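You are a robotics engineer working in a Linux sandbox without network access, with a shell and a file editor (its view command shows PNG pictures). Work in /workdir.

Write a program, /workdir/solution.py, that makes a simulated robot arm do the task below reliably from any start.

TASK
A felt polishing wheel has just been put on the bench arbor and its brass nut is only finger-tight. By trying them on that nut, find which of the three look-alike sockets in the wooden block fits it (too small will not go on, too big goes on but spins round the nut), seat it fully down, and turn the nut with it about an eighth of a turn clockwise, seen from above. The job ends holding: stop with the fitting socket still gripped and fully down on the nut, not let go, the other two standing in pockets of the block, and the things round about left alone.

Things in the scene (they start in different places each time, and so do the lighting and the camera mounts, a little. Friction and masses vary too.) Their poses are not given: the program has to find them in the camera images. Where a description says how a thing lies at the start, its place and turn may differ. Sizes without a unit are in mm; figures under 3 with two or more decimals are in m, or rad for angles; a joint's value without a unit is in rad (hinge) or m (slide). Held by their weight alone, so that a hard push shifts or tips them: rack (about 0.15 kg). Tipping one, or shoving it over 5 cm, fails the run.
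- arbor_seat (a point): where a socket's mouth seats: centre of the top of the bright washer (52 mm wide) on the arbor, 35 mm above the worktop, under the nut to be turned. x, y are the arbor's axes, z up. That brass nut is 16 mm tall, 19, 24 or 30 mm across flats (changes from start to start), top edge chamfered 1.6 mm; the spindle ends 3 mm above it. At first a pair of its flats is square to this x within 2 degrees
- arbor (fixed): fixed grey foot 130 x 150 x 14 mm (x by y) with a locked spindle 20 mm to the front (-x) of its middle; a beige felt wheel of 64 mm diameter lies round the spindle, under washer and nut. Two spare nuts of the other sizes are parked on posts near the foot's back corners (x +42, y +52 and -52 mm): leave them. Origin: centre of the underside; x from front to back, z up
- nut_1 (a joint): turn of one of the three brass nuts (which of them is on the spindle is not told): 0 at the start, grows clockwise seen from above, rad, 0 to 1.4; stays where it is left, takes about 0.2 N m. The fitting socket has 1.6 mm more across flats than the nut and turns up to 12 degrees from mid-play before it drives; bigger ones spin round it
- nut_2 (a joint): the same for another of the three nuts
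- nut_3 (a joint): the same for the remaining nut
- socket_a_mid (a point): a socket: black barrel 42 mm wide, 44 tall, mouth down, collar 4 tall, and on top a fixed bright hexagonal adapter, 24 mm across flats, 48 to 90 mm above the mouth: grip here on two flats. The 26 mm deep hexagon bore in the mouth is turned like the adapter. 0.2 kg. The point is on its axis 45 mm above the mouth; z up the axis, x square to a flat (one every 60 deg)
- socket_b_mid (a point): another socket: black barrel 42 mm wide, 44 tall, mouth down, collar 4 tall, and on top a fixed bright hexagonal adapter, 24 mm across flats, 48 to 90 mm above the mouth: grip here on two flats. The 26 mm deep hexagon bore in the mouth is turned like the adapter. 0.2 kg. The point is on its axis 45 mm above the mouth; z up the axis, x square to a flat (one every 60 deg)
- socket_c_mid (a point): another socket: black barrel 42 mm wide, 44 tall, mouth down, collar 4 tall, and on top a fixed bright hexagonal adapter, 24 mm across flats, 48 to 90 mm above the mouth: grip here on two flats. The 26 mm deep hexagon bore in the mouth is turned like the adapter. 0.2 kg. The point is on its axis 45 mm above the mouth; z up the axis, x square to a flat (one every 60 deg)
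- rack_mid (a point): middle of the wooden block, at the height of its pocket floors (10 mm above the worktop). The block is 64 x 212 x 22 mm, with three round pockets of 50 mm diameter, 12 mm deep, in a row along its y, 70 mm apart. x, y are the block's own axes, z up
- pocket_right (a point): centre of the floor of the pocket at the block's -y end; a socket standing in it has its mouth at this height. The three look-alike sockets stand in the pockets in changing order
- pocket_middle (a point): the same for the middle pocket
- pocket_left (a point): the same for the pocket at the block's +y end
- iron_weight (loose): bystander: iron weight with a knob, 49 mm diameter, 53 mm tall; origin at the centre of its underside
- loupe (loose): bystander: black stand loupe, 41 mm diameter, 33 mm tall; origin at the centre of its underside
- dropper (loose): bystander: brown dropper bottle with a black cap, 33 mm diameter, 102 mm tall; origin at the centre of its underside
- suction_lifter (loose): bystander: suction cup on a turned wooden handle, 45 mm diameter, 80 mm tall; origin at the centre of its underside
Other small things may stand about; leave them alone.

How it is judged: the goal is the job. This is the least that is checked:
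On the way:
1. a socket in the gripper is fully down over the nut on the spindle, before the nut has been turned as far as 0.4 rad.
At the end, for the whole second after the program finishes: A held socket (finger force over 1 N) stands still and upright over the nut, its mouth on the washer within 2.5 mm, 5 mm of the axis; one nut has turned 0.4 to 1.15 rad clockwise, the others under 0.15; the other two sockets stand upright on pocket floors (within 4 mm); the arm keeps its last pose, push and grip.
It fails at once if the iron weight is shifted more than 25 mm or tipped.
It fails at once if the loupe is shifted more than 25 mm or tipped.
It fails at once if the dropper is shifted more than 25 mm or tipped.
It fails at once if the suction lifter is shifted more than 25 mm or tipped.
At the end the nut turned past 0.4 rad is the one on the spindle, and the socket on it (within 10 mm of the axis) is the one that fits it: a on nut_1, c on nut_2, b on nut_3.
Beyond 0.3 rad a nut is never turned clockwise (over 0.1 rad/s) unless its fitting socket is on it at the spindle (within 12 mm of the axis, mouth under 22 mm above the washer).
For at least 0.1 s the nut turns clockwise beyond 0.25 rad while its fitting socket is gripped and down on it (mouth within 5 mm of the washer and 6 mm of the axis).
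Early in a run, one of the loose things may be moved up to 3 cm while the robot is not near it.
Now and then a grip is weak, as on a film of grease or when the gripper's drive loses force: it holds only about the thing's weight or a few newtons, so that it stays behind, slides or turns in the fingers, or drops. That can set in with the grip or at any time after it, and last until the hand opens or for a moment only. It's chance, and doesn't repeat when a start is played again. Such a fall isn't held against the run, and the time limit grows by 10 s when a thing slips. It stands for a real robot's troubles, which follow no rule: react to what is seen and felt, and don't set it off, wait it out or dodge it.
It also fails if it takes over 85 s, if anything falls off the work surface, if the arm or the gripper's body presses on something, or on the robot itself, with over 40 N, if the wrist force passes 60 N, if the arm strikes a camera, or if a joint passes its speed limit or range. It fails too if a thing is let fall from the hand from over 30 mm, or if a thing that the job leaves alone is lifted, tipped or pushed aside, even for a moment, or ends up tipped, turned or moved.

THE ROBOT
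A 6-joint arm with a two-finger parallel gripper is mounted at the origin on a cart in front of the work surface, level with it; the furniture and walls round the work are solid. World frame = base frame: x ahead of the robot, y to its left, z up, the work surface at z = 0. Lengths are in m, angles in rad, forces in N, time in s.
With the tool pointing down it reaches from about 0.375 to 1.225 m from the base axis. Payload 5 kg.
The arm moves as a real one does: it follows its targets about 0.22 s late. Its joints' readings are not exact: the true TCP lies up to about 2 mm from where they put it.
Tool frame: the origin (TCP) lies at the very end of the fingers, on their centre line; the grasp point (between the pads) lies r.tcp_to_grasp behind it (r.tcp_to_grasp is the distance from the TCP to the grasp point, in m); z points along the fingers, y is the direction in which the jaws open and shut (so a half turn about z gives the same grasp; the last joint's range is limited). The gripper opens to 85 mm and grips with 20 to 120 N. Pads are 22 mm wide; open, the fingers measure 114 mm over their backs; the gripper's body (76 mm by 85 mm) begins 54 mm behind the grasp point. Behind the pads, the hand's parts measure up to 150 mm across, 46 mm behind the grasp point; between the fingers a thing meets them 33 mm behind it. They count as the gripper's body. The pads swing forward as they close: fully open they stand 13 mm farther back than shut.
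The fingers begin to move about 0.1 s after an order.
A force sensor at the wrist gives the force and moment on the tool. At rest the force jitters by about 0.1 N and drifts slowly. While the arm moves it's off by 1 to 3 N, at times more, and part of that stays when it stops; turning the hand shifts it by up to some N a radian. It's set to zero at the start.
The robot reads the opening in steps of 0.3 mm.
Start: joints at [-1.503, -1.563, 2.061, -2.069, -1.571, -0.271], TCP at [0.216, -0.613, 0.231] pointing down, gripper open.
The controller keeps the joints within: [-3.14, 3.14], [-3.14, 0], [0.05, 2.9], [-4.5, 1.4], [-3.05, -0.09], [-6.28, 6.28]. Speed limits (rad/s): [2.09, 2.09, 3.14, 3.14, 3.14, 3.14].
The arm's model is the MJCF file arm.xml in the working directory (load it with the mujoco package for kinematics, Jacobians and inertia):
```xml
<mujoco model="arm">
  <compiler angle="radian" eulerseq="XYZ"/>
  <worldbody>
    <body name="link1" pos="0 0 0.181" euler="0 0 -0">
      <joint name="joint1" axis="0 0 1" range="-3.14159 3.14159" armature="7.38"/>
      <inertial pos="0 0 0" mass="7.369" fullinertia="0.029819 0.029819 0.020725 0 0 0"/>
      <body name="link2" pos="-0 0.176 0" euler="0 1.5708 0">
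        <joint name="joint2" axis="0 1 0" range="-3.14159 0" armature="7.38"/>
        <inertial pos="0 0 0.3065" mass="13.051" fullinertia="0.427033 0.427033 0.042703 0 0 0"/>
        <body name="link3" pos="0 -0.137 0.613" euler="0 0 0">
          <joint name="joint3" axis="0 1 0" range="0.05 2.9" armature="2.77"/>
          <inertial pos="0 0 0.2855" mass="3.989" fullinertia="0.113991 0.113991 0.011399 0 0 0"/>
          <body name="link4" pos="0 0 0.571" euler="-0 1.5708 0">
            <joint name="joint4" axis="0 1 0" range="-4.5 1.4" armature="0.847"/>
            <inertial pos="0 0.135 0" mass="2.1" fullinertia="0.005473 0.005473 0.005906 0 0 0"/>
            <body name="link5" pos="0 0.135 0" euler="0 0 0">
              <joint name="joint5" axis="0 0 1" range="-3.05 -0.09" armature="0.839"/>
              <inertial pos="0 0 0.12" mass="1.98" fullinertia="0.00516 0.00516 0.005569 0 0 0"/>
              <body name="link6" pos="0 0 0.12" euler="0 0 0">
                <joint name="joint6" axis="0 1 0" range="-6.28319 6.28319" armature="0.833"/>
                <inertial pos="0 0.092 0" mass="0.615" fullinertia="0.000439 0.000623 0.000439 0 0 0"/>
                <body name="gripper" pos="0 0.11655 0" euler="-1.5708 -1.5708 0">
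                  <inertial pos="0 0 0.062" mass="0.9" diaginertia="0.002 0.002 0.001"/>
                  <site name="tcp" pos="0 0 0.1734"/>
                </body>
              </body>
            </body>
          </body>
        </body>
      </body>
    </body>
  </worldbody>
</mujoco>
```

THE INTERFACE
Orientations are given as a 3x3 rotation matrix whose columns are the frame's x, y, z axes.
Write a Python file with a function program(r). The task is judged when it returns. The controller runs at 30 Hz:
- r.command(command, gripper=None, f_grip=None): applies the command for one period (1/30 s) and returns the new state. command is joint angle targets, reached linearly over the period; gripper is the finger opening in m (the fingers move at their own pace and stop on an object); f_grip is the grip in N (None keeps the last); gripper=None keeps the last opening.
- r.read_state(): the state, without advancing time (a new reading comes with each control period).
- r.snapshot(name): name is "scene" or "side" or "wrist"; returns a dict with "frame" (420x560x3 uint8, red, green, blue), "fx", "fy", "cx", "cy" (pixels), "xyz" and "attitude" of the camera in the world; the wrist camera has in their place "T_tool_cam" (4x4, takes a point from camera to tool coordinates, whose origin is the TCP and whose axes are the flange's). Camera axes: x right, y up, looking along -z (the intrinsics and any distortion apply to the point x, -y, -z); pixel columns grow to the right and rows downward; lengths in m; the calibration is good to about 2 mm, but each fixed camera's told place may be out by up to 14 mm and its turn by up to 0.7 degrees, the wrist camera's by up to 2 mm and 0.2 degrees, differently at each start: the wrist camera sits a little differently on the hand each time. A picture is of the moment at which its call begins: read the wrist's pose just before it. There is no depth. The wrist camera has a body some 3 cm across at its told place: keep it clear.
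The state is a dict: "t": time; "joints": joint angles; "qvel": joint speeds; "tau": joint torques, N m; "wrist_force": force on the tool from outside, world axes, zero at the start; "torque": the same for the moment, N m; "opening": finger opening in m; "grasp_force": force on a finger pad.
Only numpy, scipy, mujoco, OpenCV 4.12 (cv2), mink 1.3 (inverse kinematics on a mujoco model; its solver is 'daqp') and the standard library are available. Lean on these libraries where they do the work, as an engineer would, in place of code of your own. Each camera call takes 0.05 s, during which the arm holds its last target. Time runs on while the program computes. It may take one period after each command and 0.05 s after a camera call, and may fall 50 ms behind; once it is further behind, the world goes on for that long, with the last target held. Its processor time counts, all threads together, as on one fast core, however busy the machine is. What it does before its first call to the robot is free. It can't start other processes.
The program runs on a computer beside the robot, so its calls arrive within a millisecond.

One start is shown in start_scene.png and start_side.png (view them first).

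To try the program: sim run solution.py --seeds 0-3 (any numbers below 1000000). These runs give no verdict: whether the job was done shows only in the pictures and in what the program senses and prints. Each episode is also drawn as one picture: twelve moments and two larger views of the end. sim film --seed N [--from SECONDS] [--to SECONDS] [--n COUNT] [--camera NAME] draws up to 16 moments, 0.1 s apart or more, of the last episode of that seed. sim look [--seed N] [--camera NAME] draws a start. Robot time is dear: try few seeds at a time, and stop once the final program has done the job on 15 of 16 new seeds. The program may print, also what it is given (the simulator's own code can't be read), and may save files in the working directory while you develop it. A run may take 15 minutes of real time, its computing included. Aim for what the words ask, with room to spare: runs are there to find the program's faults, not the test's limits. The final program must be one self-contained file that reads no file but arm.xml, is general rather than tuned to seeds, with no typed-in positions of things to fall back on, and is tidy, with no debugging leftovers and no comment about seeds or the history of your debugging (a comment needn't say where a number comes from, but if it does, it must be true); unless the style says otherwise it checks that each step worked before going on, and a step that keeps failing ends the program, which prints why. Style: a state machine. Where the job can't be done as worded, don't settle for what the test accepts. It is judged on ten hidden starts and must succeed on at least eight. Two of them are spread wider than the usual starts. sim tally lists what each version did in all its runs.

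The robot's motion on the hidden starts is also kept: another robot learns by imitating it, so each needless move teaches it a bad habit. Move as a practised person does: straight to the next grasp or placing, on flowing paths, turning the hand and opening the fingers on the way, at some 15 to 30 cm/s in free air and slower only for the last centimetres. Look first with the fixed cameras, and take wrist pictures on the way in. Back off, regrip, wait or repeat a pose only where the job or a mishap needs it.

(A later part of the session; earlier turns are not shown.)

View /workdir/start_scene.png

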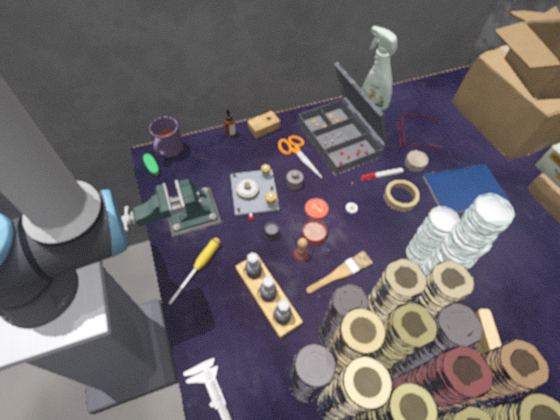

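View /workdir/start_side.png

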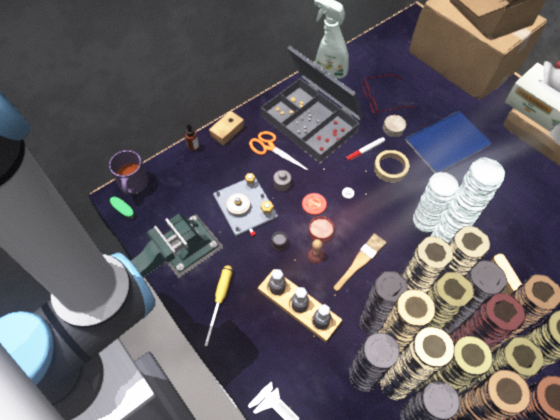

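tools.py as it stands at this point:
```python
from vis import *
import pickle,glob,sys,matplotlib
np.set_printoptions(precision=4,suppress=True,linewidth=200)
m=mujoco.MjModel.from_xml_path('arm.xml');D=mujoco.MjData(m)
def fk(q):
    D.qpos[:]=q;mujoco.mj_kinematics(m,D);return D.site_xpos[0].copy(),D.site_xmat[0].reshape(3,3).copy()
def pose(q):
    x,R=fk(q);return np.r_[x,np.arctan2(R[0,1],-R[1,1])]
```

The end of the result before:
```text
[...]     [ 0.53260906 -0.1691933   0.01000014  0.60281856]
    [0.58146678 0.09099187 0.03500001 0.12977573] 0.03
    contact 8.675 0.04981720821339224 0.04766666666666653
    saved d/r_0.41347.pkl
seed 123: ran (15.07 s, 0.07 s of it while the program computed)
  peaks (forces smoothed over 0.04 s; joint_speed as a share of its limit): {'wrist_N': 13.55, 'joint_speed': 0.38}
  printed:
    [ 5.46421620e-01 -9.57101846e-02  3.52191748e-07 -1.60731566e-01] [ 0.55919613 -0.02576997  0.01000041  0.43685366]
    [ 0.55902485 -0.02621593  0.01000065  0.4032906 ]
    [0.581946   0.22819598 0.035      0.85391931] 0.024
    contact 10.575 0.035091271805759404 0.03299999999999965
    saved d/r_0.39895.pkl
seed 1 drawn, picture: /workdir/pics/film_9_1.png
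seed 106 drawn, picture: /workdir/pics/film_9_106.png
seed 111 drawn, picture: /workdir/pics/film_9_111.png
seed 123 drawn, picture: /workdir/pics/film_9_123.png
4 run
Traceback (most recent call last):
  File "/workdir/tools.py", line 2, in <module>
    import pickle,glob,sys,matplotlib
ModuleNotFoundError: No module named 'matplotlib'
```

```bash
cd /workdir; sed -i 's/,matplotlib//' tools.py; cat > an2.py <<'E'
from tools import *
rows=[]
for f,tc in (('0.43661',10.78),('0.43624',10.53),('0.41347',8.67),('0.39895',10.57)):
    L=pickle.load(open(f'd/r_{f}.pkl','rb'));print(f)
    S=[l for l in L['log'] if l[3]['t']>tc-.3];w0=np.r_[S[0][3]['wrist_force'],S[0][3]['torque']]
    for q,g,_,s in S[4:20:1]+S[20::5]: print(f"{s['t']:.2f}",(pose(q)[2:]*1000).round(2),(pose(s['joints'])*1000).round(2),(s['wrist_force']-w0[:3]).round(1),(s['torque']-w0[3:]).round(3),round(s['opening'],4),round(s['grasp_force'],1))
    P=[p[2]['frame'][...,::-1] for p in L['pics'][2:]]
    rows.append(np.hstack([P[i][100:,160:370] for i in (2,3,4,5,6,7,8,-1)]))
cv2.imwrite('m.png',cv2.resize(np.vstack(rows),None,fx=1.2,fy=1.2))
for q,g,_,s in L['log'][100:200:2]:print(f"{s['t']:.2f}",(pose(q)*1000).round(1),(pose(s['joints'])*1000).round(1),(s['wrist_force']).round(1),(s['torque']).round(3),g,round(s['opening'],4),round(s['grasp_force'],1))
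E
python an2.py
```

View /workdir/m.png

```text
0.43661
10.62 [  86.74 1839.88] [ 542.07  251.23   89.23 1839.83] [ 0.2  0.2 -0.6] [-0.015 -0.021 -0.004] 0.0234 39.6
10.65 [  86.41 1839.88] [ 542.07  251.23   88.9  1839.84] [-0.2  0.1 -0.4] [-0.006 -0.011 -0.003] 0.0234 39.6
10.68 [  86.08 1839.88] [ 542.07  251.22   88.57 1839.84] [-0.4 -0.3 -0.3] [ 0.005 -0.022  0.016] 0.0234 39.6
10.72 [  85.74 1839.88] [ 542.07  251.22   88.23 1839.84] [-0.5 -0.1 -0.4] [ 0.006 -0.017 -0.006] 0.0234 39.6
10.75 [  85.41 1839.88] [ 542.07  251.23   87.9  1839.83] [-0.1  0.1 -0.5] [-0.011 -0.002 -0.002] 0.0234 39.6
10.78 [  85.08 1839.88] [ 542.15  251.22   87.63 1839.82] [-3.2 -1.6  9.7] [-0.529  1.156 -0.001] 0.0234 40.8
10.82 [  87.63 1839.88] [ 542.33  251.22   87.55 1839.83] [-9.7 -2.4 22.6] [-0.726  2.998 -0.004] 0.0234 42.5
10.85 [  87.63 1839.88] [ 542.5   251.26   87.55 1839.86] [-9.3 -2.1 22.9] [-0.667  2.985 -0.006] 0.0234 42.5
10.88 [  87.63 1839.88] [ 542.53  251.28   87.6  1839.87] [-7.5 -2.2 17.7] [-0.614  2.504  0.002] 0.0234 42.0
10.92 [  87.63 1839.88] [ 542.48  251.28   87.64 1839.88] [-4.2 -1.3 10.9] [-0.387  1.421 -0.008] 0.0234 41.0
10.95 [  87.63 1839.88] [ 542.4   251.27   87.68 1839.86] [-3.9 -1.   8.4] [-0.331  1.343 -0.008] 0.0234 40.6
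10.98 [  87.63 1839.88] [ 542.28  251.25   87.69 1839.86] [-4.2 -1.2  7. ] [-0.312  1.387 -0.01 ] 0.0234 40.4
11.02 [  87.63 1839.88] [ 542.17  251.24   87.71 1839.87] [-2.3 -0.5  3.5] [-0.17   0.747 -0.013] 0.0234 40.0
11.05 [  87.63 1839.88] [ 542.13  251.24   87.75 1839.86] [-0.9  0.2  0.8] [-0.014  0.303 -0.006] 0.0234 39.6
11.08 [  87.63 1839.88] [ 542.09  251.24   87.76 1839.85] [-0.2  0.4 -0.6] [0.084 0.018 0.005] 0.0234 39.4
11.12 [  87.63 1839.88] [ 542.06  251.25   87.78 1839.86] [ 0.6  0.5 -2.1] [ 0.122 -0.18   0.012] 0.0234 39.4
11.15 [  87.63 1839.88] [ 542.04  251.24   87.79 1839.85] [ 1.   0.6 -2.7] [ 0.144 -0.302 -0.   ] 0.0234 39.3
11.32 [  87.63 1839.88] [ 542.05  251.24   87.9  1839.84] [ 1.   0.5 -2.4] [ 0.128 -0.319 -0.009] 0.0234 39.3
11.48 [  87.63 1839.88] [ 542.04  251.23   87.93 1839.83] [ 1.1  0.4 -2.5] [ 0.112 -0.331 -0.011] 0.0234 39.3
11.70 [  87.63 1829.68] [ 542.04  251.23   87.95 1839.35] [ 1.   0.3 -2.7] [ 0.134 -0.33   0.016] 0.0234 39.3
11.87 [  87.63 1773.35] [ 542.05  251.28   87.97 1826.8 ] [ 0.3  1.  -1.6] [ 0.387 -0.228  0.049] 0.0234 39.5
12.03 [  87.63 1680.2 ] [ 542.16  251.3    88.05 1779.21] [ 2.2  1.1 -1.4] [ 0.438 -0.576  0.067] 0.0234 39.5
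12.20 [  87.63 1583.43] [ 542.39  251.28   88.19 1699.68] [ 3.9  1.7 -1.4] [ 0.273 -1.221  0.099] 0.0234 39.6
12.37 [  87.63 1486.65] [ 542.44  251.29   88.24 1607.65] [ 3.7  1.1 -1.5] [ 0.311 -1.086  0.24 ] 0.0234 39.8
12.53 [  87.63 1389.88] [ 542.42  251.29   88.24 1512.04] [ 3.8  1.5 -0.1] [ 0.271 -0.916  0.249] 0.0234 39.8
12.70 [  87.63 1293.1 ] [ 542.39  251.29   88.22 1415.54] [3.6 1.6 1. ] [ 0.244 -0.744  0.246] 0.0234 39.8
12.87 [  87.63 1196.33] [ 542.36  251.29   88.22 1318.85] [4.4 1.7 0.1] [ 0.236 -0.561  0.244] 0.0234 39.9
13.03 [  87.63 1099.56] [ 542.33  251.29   88.21 1222.1 ] [3.7 1.5 1.6] [ 0.247 -0.394  0.252] 0.0234 39.9
13.20 [  87.63 1006.4 ] [ 542.3  251.3   88.2 1125.4] [3.6 1.8 2. ] [ 0.3   -0.219  0.259] 0.0234 40.0
13.37 [ 87.63 950.08] [ 542.26  251.32   88.19 1035.06] [4.4 2.1 2. ] [ 0.363 -0.082  0.249] 0.0234 40.0
13.53 [ 87.63 939.88] [542.25 251.33  88.19 974.  ] [4.1 2.1 1.9] [0.409 0.007 0.242] 0.0234 40.0
13.70 [ 87.63 939.88] [542.24 251.33  88.18 949.32] [4.1 1.9 1.4] [0.424 0.037 0.248] 0.0234 40.0
13.87 [ 87.63 939.88] [542.23 251.34  88.18 942.33] [4.5 2.4 1.5] [0.433 0.051 0.257] 0.0234 40.0
0.43624
10.37 [  87.33 1528.87] [ 559.42  173.55   89.31 1528.87] [-0.2 -0.6 -0.4] [-0.015  0.004 -0.007] 0.0234 41.3
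10.40 [  86.99 1528.87] [ 559.42  173.55   88.97 1528.87] [-0.2 -0.5 -0.1] [-0.012  0.001 -0.012] 0.0234 41.3
10.43 [  86.66 1528.87] [ 559.42  173.55   88.64 1528.87] [-0.  -0.6 -0.1] [-0.014  0.006 -0.008] 0.0234 41.3
10.47 [  86.33 1528.87] [ 559.43  173.56   88.31 1528.87] [-0.5 -0.4  0.2] [-0.022  0.    -0.01 ] 0.0234 41.3
10.50 [  85.99 1528.87] [ 559.42  173.55   87.97 1528.87] [-0.2 -0.8  0.2] [-0.025 -0.008 -0.008] 0.0234 41.3
10.53 [  85.66 1528.87] [ 559.42  173.56   87.65 1528.87] [-2.7 -1.5  8.6] [-0.287  0.635 -0.009] 0.0234 42.4
10.57 [  87.65 1528.87] [ 559.66  173.54   87.55 1528.87] [-3.5 -0.9 12.9] [-0.078  0.938 -0.012] 0.0234 43.0
10.60 [  87.65 1528.87] [ 559.9   173.55   87.52 1528.87] [-3.8 -0.8 14.8] [-0.034  1.012 -0.013] 0.0234 43.2
10.63 [  87.65 1528.87] [ 560.02  173.56   87.54 1528.88] [-3.1 -0.7 12.4] [-0.007  0.849 -0.009] 0.0234 43.0
10.67 [  87.65 1528.87] [ 560.01  173.56   87.57 1528.88] [-2.  -0.5  9.6] [ 0.014  0.525 -0.013] 0.0234 42.7
10.70 [  87.65 1528.87] [ 559.99  173.56   87.61 1528.88] [-0.6 -0.4  6.5] [ 0.065  0.054 -0.005] 0.0234 42.2
10.73 [  87.65 1528.87] [ 559.96  173.57   87.63 1528.89] [ 0.7 -0.4  4.2] [ 0.105 -0.35  -0.019] 0.0234 41.9
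10.77 [  87.65 1528.87] [ 559.92  173.58   87.65 1528.89] [ 0.6 -0.4  3.4] [ 0.112 -0.325 -0.021] 0.0234 41.8
10.80 [  87.65 1528.87] [ 559.87  173.57   87.66 1528.87] [ 0.5 -0.2  2.7] [ 0.083 -0.312 -0.025] 0.0234 41.8
10.83 [  87.65 1528.87] [ 559.82  173.57   87.67 1528.87] [ 0.7 -0.5  2.4] [ 0.065 -0.269 -0.018] 0.0234 41.8
10.87 [  87.65 1528.87] [ 559.77  173.56   87.67 1528.87] [ 0.5 -0.7  2.3] [ 0.054 -0.241 -0.006] 0.0234 41.8
10.90 [  87.65 1528.87] [ 559.75  173.56   87.68 1528.87] [ 0.3 -0.4  2.1] [ 0.052 -0.231 -0.015] 0.0234 41.8
11.07 [  87.65 1528.87] [ 559.66  173.56   87.69 1528.87] [-0.  -0.5  1.8] [ 0.028 -0.179 -0.014] 0.0234 41.7
11.23 [  87.65 1528.87] [ 559.63  173.55   87.7  1528.85] [ 0.2 -0.6  1.5] [ 0.036 -0.187 -0.021] 0.0234 41.6
11.45 [  87.65 1518.67] [ 559.62  173.55   87.69 1528.36] [-0.  -0.4  1.5] [ 0.047 -0.147 -0.001] 0.0234 41.6
11.62 [  87.65 1462.34] [ 559.59  173.58   87.69 1515.79] [-0.5  0.1  2. ] [ 0.126  0.037 -0.008] 0.0234 41.6
11.78 [  87.65 1369.19] [ 559.59  173.58   87.7  1468.22] [-0.8  0.2  2. ] [0.127 0.063 0.015] 0.0234 41.6
11.95 [  87.65 1272.42] [ 559.67  173.47   87.72 1388.73] [ 0.2 -1.8  1.5] [-0.491 -0.299  0.219] 0.0234 41.5
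12.12 [  87.65 1175.64] [ 559.69  173.46   87.72 1296.62] [ 0.2 -1.6  1.4] [-0.535 -0.436  0.227] 0.0234 41.4
12.28 [  87.65 1078.87] [ 559.71  173.45   87.72 1201.  ] [ 0.2 -1.7 -0. ] [-0.572 -0.577  0.236] 0.0234 41.3
12.45 [ 87.65 982.1 ] [ 559.73  173.43   87.73 1104.48] [-0.  -1.3 -0. ] [-0.586 -0.703  0.244] 0.0234 41.3
12.62 [ 87.65 885.32] [ 559.74  173.42   87.73 1007.78] [ 0.1 -1.8 -0.4] [-0.668 -0.79   0.244] 0.0234 41.2
12.78 [ 87.65 788.55] [559.76 173.41  87.73 911.01] [ 0.5 -0.8 -0.5] [-0.742 -0.896  0.258] 0.0234 41.2
12.95 [ 87.65 695.4 ] [559.77 173.39  87.73 814.3 ] [ 0.3 -1.3 -0.9] [-0.835 -0.949  0.26 ] 0.0234 41.2
13.12 [ 87.65 639.07] [559.78 173.37  87.73 723.92] [ 1.3 -0.7 -1.1] [-0.898 -1.013  0.28 ] 0.0234 41.1
13.28 [ 87.65 628.87] [559.8  173.36  87.74 662.84] [ 1.1 -1.1 -0.8] [-0.95  -1.042  0.265] 0.0234 41.1
13.45 [ 87.65 628.87] [559.79 173.36  87.74 638.16] [ 0.2 -1.  -1.2] [-0.97  -1.037  0.252] 0.0234 41.1
13.62 [ 87.65 628.87] [559.79 173.35  87.74 631.15] [ 0.2 -1.1 -1.1] [-0.973 -1.029  0.251] 0.0234 41.1
0.41347
8.51 [ 101.99 1700.57] [ 581.32   91.02  103.95 1700.57] [ 0.4  0.3 -0.1] [-0.019 -0.008  0.001] 0.0234 41.1
8.54 [ 101.65 1700.57] [ 581.33   91.01  103.62 1700.57] [ 0.1  0.2 -0.5] [-0.023 -0.004 -0.004] 0.0234 41.1
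8.57 [ 101.32 1700.57] [ 581.32   91.02  103.29 1700.58] [ 0.   0.4 -0.6] [-0.019 -0.01   0.015] 0.0234 41.1
8.61 [ 100.99 1700.57] [ 581.33   91.01  102.96 1700.57] [ 0.2 -0.   0. ] [-0.112 -0.069  0.012] 0.0234 41.1
8.64 [ 100.65 1700.57] [ 581.4    90.98  102.68 1700.55] [ 0.8 -0.3  1.7] [-0.293 -0.318  0.007] 0.0234 41.5
8.68 [ 100.32 1700.57] [ 581.54   90.94  102.47 1700.55] [-0.6 -0.8  6.9] [-0.358  0.25   0.   ] 0.0234 42.1
8.71 [ 102.47 1700.57] [ 581.7    90.9   102.32 1700.54] [-3.9 -0.4 14.4] [-0.287  1.341 -0.008] 0.0234 43.0
8.74 [ 102.47 1700.57] [ 581.83   90.87  102.24 1700.55] [-6.1 -0.1 18.5] [-0.247  2.136 -0.008] 0.0234 43.5
8.78 [ 102.47 1700.57] [ 581.85   90.86  102.26 1700.55] [-6.4 -0.3 17.3] [-0.241  2.187 -0.015] 0.0234 43.4
8.81 [ 102.47 1700.57] [ 581.84   90.87  102.31 1700.56] [-5.1 -0.4 14.3] [-0.256  1.805  0.001] 0.0234 43.1
8.84 [ 102.47 1700.57] [ 581.79   90.89  102.36 1700.57] [-3.8 -0.3 11.6] [-0.29   1.418  0.006] 0.0234 42.7
8.88 [ 102.47 1700.57] [ 581.75   90.89  102.4  1700.56] [-3.  -0.4  9.5] [-0.308  1.071  0.011] 0.0234 42.4
8.91 [ 102.47 1700.57] [ 581.71   90.9   102.44 1700.57] [-2.3 -0.7  8. ] [-0.315  0.81   0.009] 0.0234 42.2
8.94 [ 102.47 1700.57] [ 581.69   90.9   102.47 1700.56] [-1.9 -0.7  6.9] [-0.329  0.583  0.006] 0.0234 42.1
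8.97 [ 102.47 1700.57] [ 581.67   90.9   102.5  1700.55] [-1.4 -0.3  6. ] [-0.333  0.433  0.015] 0.0234 41.9
9.01 [ 102.47 1700.57] [ 581.65   90.9   102.52 1700.54] [-0.9 -0.4  5.2] [-0.338  0.309  0.001] 0.0234 41.8
9.04 [ 102.47 1700.57] [ 581.63   90.91  102.53 1700.54] [-0.7 -0.6  4.9] [-0.34   0.209 -0.001] 0.0234 41.8
9.21 [ 102.47 1700.57] [ 581.6    90.92  102.57 1700.55] [-0.1 -0.6  3.5] [-0.327  0.024  0.007] 0.0234 41.6
9.38 [ 102.47 1700.57] [ 581.59   90.91  102.58 1700.54] [ 0.2 -0.6  3.4] [-0.334 -0.046  0.016] 0.0234 41.6
0.39895
10.41 [  87.36 1377.52] [ 581.93  228.17   89.42 1377.49] [0.  0.5 0.2] [-0.002  0.    -0.007] 0.0234 39.3
10.44 [  87.03 1377.52] [ 581.92  228.17   89.08 1377.49] [0.1 0.3 0.3] [-0.008 -0.011  0.011] 0.0234 39.3
10.47 [  86.7  1377.52] [ 581.93  228.17   88.75 1377.49] [0.2 0.6 0.1] [-0.019 -0.006  0.008] 0.0234 39.3
10.51 [  86.36 1377.52] [ 581.92  228.17   88.41 1377.49] [0.  0.2 0.4] [ 0.003 -0.014 -0.011] 0.0234 39.3
10.54 [  86.03 1377.52] [ 581.93  228.18   88.08 1377.5 ] [-0.2  0.2  0.3] [-0.006 -0.     0.007] 0.0234 39.3
10.57 [  85.7  1377.52] [ 581.96  228.17   87.79 1377.49] [-4.  -0.  11.9] [-0.106  1.161 -0.007] 0.0234 40.9
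10.61 [  87.79 1377.52] [ 582.22  228.21   87.74 1377.52] [-3.4  0.3 13.9] [-0.081  1.095 -0.016] 0.0234 41.1
10.64 [  87.79 1377.52] [ 582.46  228.25   87.74 1377.52] [-4.2  0.4 16.7] [-0.076  1.402 -0.009] 0.0234 41.5
10.68 [  87.79 1377.52] [ 582.54  228.26   87.76 1377.53] [-3.8  0.  14.2] [-0.08   1.26  -0.002] 0.0234 41.2
10.71 [  87.79 1377.52] [ 582.53  228.26   87.79 1377.54] [-2.2  0.1 10.6] [-0.039  0.701  0.01 ] 0.0234 40.7
10.74 [  87.79 1377.52] [ 582.5   228.26   87.82 1377.53] [-0.1  0.3  7.1] [0.064 0.118 0.002] 0.0234 40.2
10.78 [  87.79 1377.52] [ 582.46  228.24   87.83 1377.53] [0.2 0.5 5.3] [ 0.082 -0.041  0.012] 0.0234 40.0
10.81 [  87.79 1377.52] [ 582.39  228.23   87.84 1377.51] [0.1 0.3 4.8] [ 0.058 -0.008  0.001] 0.0234 39.9
10.84 [  87.79 1377.52] [ 582.34  228.23   87.85 1377.53] [0.  0.1 4.1] [0.036 0.02  0.003] 0.0234 39.8
10.88 [  87.79 1377.52] [ 582.28  228.22   87.86 1377.51] [-0.2  0.1  3.7] [0.042 0.054 0.007] 0.0234 39.8
10.91 [  87.79 1377.52] [ 582.23  228.22   87.87 1377.52] [-0.1  0.2  3.3] [0.031 0.048 0.011] 0.0234 39.7
10.94 [  87.79 1377.52] [ 582.2   228.21   87.87 1377.51] [-0.4  0.1  3.1] [ 0.039  0.055 -0.001] 0.0234 39.7
11.11 [  87.79 1377.52] [ 582.1   228.2    87.88 1377.51] [-0.4  0.2  2.4] [0.035 0.068 0.001] 0.0234 39.6
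11.28 [  87.79 1377.52] [ 582.06  228.2    87.87 1377.51] [-0.5  0.2  2.2] [ 0.027  0.086 -0.004] 0.0234 39.6
11.49 [  87.79 1367.32] [ 582.05  228.2    87.87 1377.  ] [-0.8  0.2  2.3] [0.039 0.102 0.009] 0.0234 39.6
11.66 [  87.79 1310.99] [ 582.05  228.21   87.88 1364.43] [-0.7  0.3  2.7] [0.091 0.181 0.009] 0.0234 39.6
11.82 [  87.79 1217.84] [ 582.13  228.13   87.9  1316.81] [ 0.8 -0.8  1.1] [-0.408 -0.489  0.045] 0.0234 39.4
11.99 [  87.79 1121.07] [ 582.33  228.     87.97 1237.21] [ 3.1 -2.5 -0.4] [-1.039 -1.276  0.071] 0.0234 39.4
12.16 [  87.79 1024.29] [ 582.4   227.98   88.02 1145.14] [ 3.3 -2.8 -0.7] [-1.015 -1.313  0.219] 0.0234 39.4
12.32 [ 87.79 927.52] [ 582.41  227.97   88.01 1049.53] [ 3.3 -2.4 -1.6] [-1.042 -1.342  0.231] 0.0234 39.4
12.49 [ 87.79 830.74] [582.42 227.97  88.02 953.02] [ 3.2 -3.2 -0.2] [-1.093 -1.345  0.23 ] 0.0234 39.4
12.66 [ 87.79 733.97] [582.42 227.97  88.02 856.32] [ 2.5 -2.4  0.3] [-1.102 -1.367  0.226] 0.0234 39.4
12.82 [ 87.79 637.2 ] [582.42 227.95  88.02 759.55] [ 1.9 -1.8 -0.1] [-1.14  -1.354  0.239] 0.0234 39.4
12.99 [ 87.79 544.04] [582.41 227.95  88.01 662.84] [ 3.1 -2.2 -0.4] [-1.154 -1.333  0.261] 0.0234 39.4
13.16 [ 87.79 487.72] [582.41 227.94  88.01 572.47] [ 2.6 -1.7 -0.7] [-1.168 -1.336  0.246] 0.0234 39.4
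13.32 [ 87.79 477.52] [582.41 227.94  88.01 511.42] [ 2.2 -1.6 -0.4] [-1.198 -1.32   0.239] 0.0234 39.4
13.49 [ 87.79 477.52] [582.42 227.94  88.02 486.74] [ 2.5 -2.2 -0.4] [-1.19  -1.314  0.248] 0.0234 39.5
13.66 [ 87.79 477.52] [582.41 227.94  88.01 479.71] [ 2.1 -1.9 -0.5] [-1.191 -1.329  0.236] 0.0234 39.5
3.64 [559.2 -25.8 116.3 962.6] [ 559.3  -26.3  148.3 1057.3] [-0.9 -3.8  0.4] [ 0.063 -0.043 -0.105] 0.05 0.05 0.0
3.71 [559.2 -25.8 103.  957.4] [ 559.3  -26.1  137.6 1021.3] [-0.8 -4.7  1.4] [ 0.076 -0.009 -0.103] 0.05 0.05 0.0
3.77 [559.1 -25.9  90.2 949.1] [559.6 -26.1 127.  996.6] [-0.9 -5.4  0.6] [ 0.078 -0.02  -0.112] 0.05 0.05 0.0
3.84 [559.1 -26.1  79.2 938.2] [559.7 -26.1 115.6 979.1] [-1.  -5.6  0.4] [ 0.09  -0.038 -0.096] 0.05 0.05 0.0
3.91 [559.  -26.2  70.9 929.9] [559.7 -26.2 104.  965.1] [ 0.3 -4.6 -0.3] [ 0.075 -0.001 -0.089] 0.05 0.05 0.0
3.98 [559.  -26.2  65.7 927. ] [559.6 -26.2  93.  953. ] [-1.4 -5.2 -1. ] [ 0.072 -0.012 -0.099] 0.05 0.05 0.0
4.04 [559.  -26.2  63.2 926.9] [559.4 -26.2  83.5 943.6] [-0.8 -3.5 -1.9] [ 0.08  -0.022 -0.086] 0.05 0.05 0.0
4.11 [559.  -26.2  62.5 926.9] [559.3 -26.2  76.  937.1] [-0.6 -4.5 -1. ] [ 0.088  0.005 -0.099] 0.05 0.05 0.0
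4.17 [559.  -26.2  62.5 926.9] [559.1 -26.2  70.7 932.9] [-1.2 -4.8 -0.5] [ 0.086 -0.007 -0.101] 0.05 0.05 0.0
4.24 [559.  -26.2  62.5 926.9] [559.  -26.2  67.3 930.4] [-0.9 -4.2 -0.2] [ 0.08  -0.015 -0.113] 0.05 0.05 0.0
4.31 [559.  -26.2  62.5 926.9] [559.  -26.2  65.3 928.9] [-1.  -4.8  0.1] [ 0.075 -0.02  -0.094] 0.05 0.05 0.0
4.42 [559.  -26.2  62.5 926.9] [559.  -26.2  63.5 927.6] [-1.  -4.6 -0.3] [ 0.074 -0.012 -0.108] 0 0.05 0.0
4.49 [559.  -26.2  62.5 926.9] [559.  -26.2  63.1 927.3] [-1.  -4.7 -0. ] [ 0.061 -0.012 -0.091] 0 0.05 0.0
4.56 [559.  -26.2  62.5 926.9] [559.  -26.2  62.8 927.1] [-1.  -4.6 -0.1] [ 0.062 -0.02  -0.095] 0 0.0417 0.0
4.62 [559.  -26.2  62.5 926.9] [559.  -26.2  62.7 927. ] [-0.9 -4.6  0. ] [ 0.078 -0.023 -0.111] 0 0.0317 0.0
4.69 [559.  -26.2  62.5 926.9] [559.1 -26.3  62.7 927. ] [ 1.  -5.8  1. ] [-0.15  -0.402 -0.097] 0 0.0234 39.2
4.76 [559.  -26.2  62.5 926.9] [559.2 -26.3  62.7 926.9] [-1.8 -4.1  3.9] [ 0.151  0.138 -0.1  ] 0 0.0234 39.9
4.83 [559.  -26.2  62.5 926.9] [559.2 -26.3  62.7 926.9] [-2.  -4.2  4. ] [ 0.2    0.271 -0.096] 0 0.0234 40.1
4.89 [559.  -26.2  62.5 926.9] [559.2 -26.3  62.7 926.9] [-2.2 -4.2  4.3] [ 0.219  0.329 -0.099] 0 0.0234 40.1
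4.96 [559.  -26.2  62.5 926.9] [559.2 -26.3  62.7 926.9] [-2.4 -4.3  4.7] [ 0.208  0.359 -0.091] 0 0.0234 40.1
5.03 [559.  -26.2  62.5 926.9] [559.2 -26.3  62.7 926.9] [-2.4 -4.2  4.7] [ 0.22   0.382 -0.102] 0 0.0234 40.1
5.09 [559.  -26.2  62.5 926.9] [559.2 -26.3  62.7 926.9] [-2.3 -4.3  4.7] [ 0.227  0.388 -0.089] 0 0.0234 40.1
5.21 [559.  -26.2  63.  926.9] [559.2 -26.3  62.7 926.9] [-2.3 -4.1  4.7] [ 0.225  0.381 -0.095] 0 0.0234 40.1
5.28 [559.  -26.2  66.1 926.9] [559.2 -26.3  62.7 926.9] [-0.7 -4.9 -0.8] [ 0.03  -0.1   -0.099] 0 0.0234 39.5
5.34 [559.  -26.2  73.8 926.9] [558.9 -26.2  63.2 926.9] [-1.7 -4.3 -2.5] [ 0.078 -0.004 -0.081] 0 0.0234 39.4
5.41 [559.  -26.2  86.6 926.9] [558.7 -26.1  65.5 926.9] [-1.  -5.2 -3.3] [ 0.065  0.008 -0.09 ] 0 0.0234 39.4
5.47 [559.  -26.2 103.4 926.9] [558.7 -26.1  70.5 926.8] [-1.4 -4.7 -3.2] [ 0.08  -0.006 -0.085] 0 0.0234 39.4
5.54 [559.  -26.2 121.9 926.9] [558.8 -26.2  79.  926.8] [-0.9 -5.5 -3.8] [ 0.082 -0.004 -0.095] 0 0.0234 39.4
5.61 [559.  -26.2 139.4 926.9] [559.  -26.2  90.9 926.8] [-0.4 -5.2 -2.4] [ 0.088 -0.002 -0.094] 0 0.0234 39.4
5.67 [559.1 -25.6 153.4 927.9] [559.4 -26.4 105.2 926.9] [-0.3 -4.6 -2.9] [ 0.071 -0.009 -0.101] 0 0.0234 39.4
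5.79 [559.4 -22.6 162.5 932.4] [560.  -26.1 130.8 927.6] [ 0.1 -4.1 -1.2] [ 0.064 -0.015 -0.082] 0 0.0234 39.4
5.86 [560.2 -16.  166.7 942.5] [560.  -25.3 142.1 928.7] [-2.1 -4.9 -0.7] [-0.006  0.001 -0.093] 0 0.0234 39.4
5.92 [561.4  -5.1 167.7 959.1] [560.1 -23.2 150.9 931.9] [-2.2 -5.2 -1.1] [-0.068  0.004 -0.109] 0 0.0234 39.4
5.99 [563.1   9.7 167.7 981.6] [560.5 -18.7 157.4 938.6] [-1.1 -5.6 -1.4] [-0.107  0.011 -0.099] 0 0.0234 39.4
6.06 [ 565.1   27.1  167.7 1008.3] [561.3 -11.2 161.6 950. ] [-2.8 -6.8 -1.3] [-0.102  0.002 -0.108] 0 0.0234 39.4
6.12 [ 567.2   45.6  167.7 1036.6] [562.5  -0.6 164.1 966.2] [-2.2 -6.  -1.5] [-0.077  0.026 -0.104] 0 0.0234 39.4
6.19 [ 569.4   64.2  167.7 1064.9] [564.1  12.8 165.6 986.7] [ 0.2 -5.7 -2.6] [-0.035  0.012 -0.098] 0 0.0234 39.4
6.26 [ 571.5   82.7  167.7 1093.2] [ 566.    28.2  166.5 1010.2] [-0.1 -6.5 -1.2] [-0.003  0.002 -0.091] 0 0.0234 39.4
6.33 [ 573.6  101.3  167.7 1121.5] [ 568.    44.8  167.  1035.7] [ 0.3 -5.9 -1.8] [ 0.038 -0.006 -0.102] 0 0.0234 39.4
6.39 [ 575.7  119.8  167.7 1149.8] [ 570.1   62.3  167.2 1062.3] [-1.1 -4.2 -2.4] [ 0.057 -0.012 -0.104] 0 0.0234 39.3
6.46 [ 577.9  138.4  167.7 1178.1] [ 572.2   80.1  167.4 1089.7] [ 0.1 -5.9 -2.1] [ 0.065 -0.026 -0.086] 0 0.0234 39.3
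6.53 [ 580.   156.9  167.7 1206.4] [ 574.3   98.3  167.5 1117.5] [ 0.8 -4.  -0.9] [ 0.064 -0.01  -0.109] 0 0.0234 39.3
6.59 [ 582.1  175.3  167.7 1234.5] [ 576.5  116.6  167.6 1145.5] [ 0.3 -4.7 -1.6] [ 0.08  -0.005 -0.119] 0 0.0234 39.3
6.66 [ 584.   192.3  167.7 1260.3] [ 578.6  135.   167.7 1173.6] [ 1.1 -5.8 -1.9] [ 0.09  -0.016 -0.105] 0 0.0234 39.3
6.78 [ 585.6  206.2  167.7 1281.8] [ 582.   165.7  167.7 1220.4] [-0.8 -4.5 -2.6] [ 0.354 -0.049 -0.109] 0 0.0234 39.3
6.84 [ 586.2  216.3  167.7 1302.7] [ 583.4  179.6  167.7 1241.7] [-0.4 -4.2 -2.2] [ 0.163 -0.014 -0.118] 0 0.0234 39.3
6.91 [ 585.5  223.   167.5 1328.2] [ 584.5  191.7  167.7 1261.2] [-0.2 -5.  -3.3] [ 0.178 -0.013 -0.121] 0 0.0234 39.3
6.97 [ 583.8  226.5  165.9 1353.9] [ 585.1  202.3  167.6 1281.8] [-0.4 -4.4 -2.3] [ 0.203 -0.033 -0.1  ] 0 0.0234 39.3
7.04 [ 582.5  227.8  161.9 1371.3] [ 585.1  211.   167.2 1303.9] [-0.2 -4.1 -1. ] [ 0.223 -0.04  -0.109] 0 0.0234 39.3
7.11 [ 582.   228.2  155.3 1377.3] [ 584.5  217.3  166.1 1325.8] [-0.8 -5.  -1.3] [ 0.208 -0.011 -0.118] 0 0.0234 39.3
```

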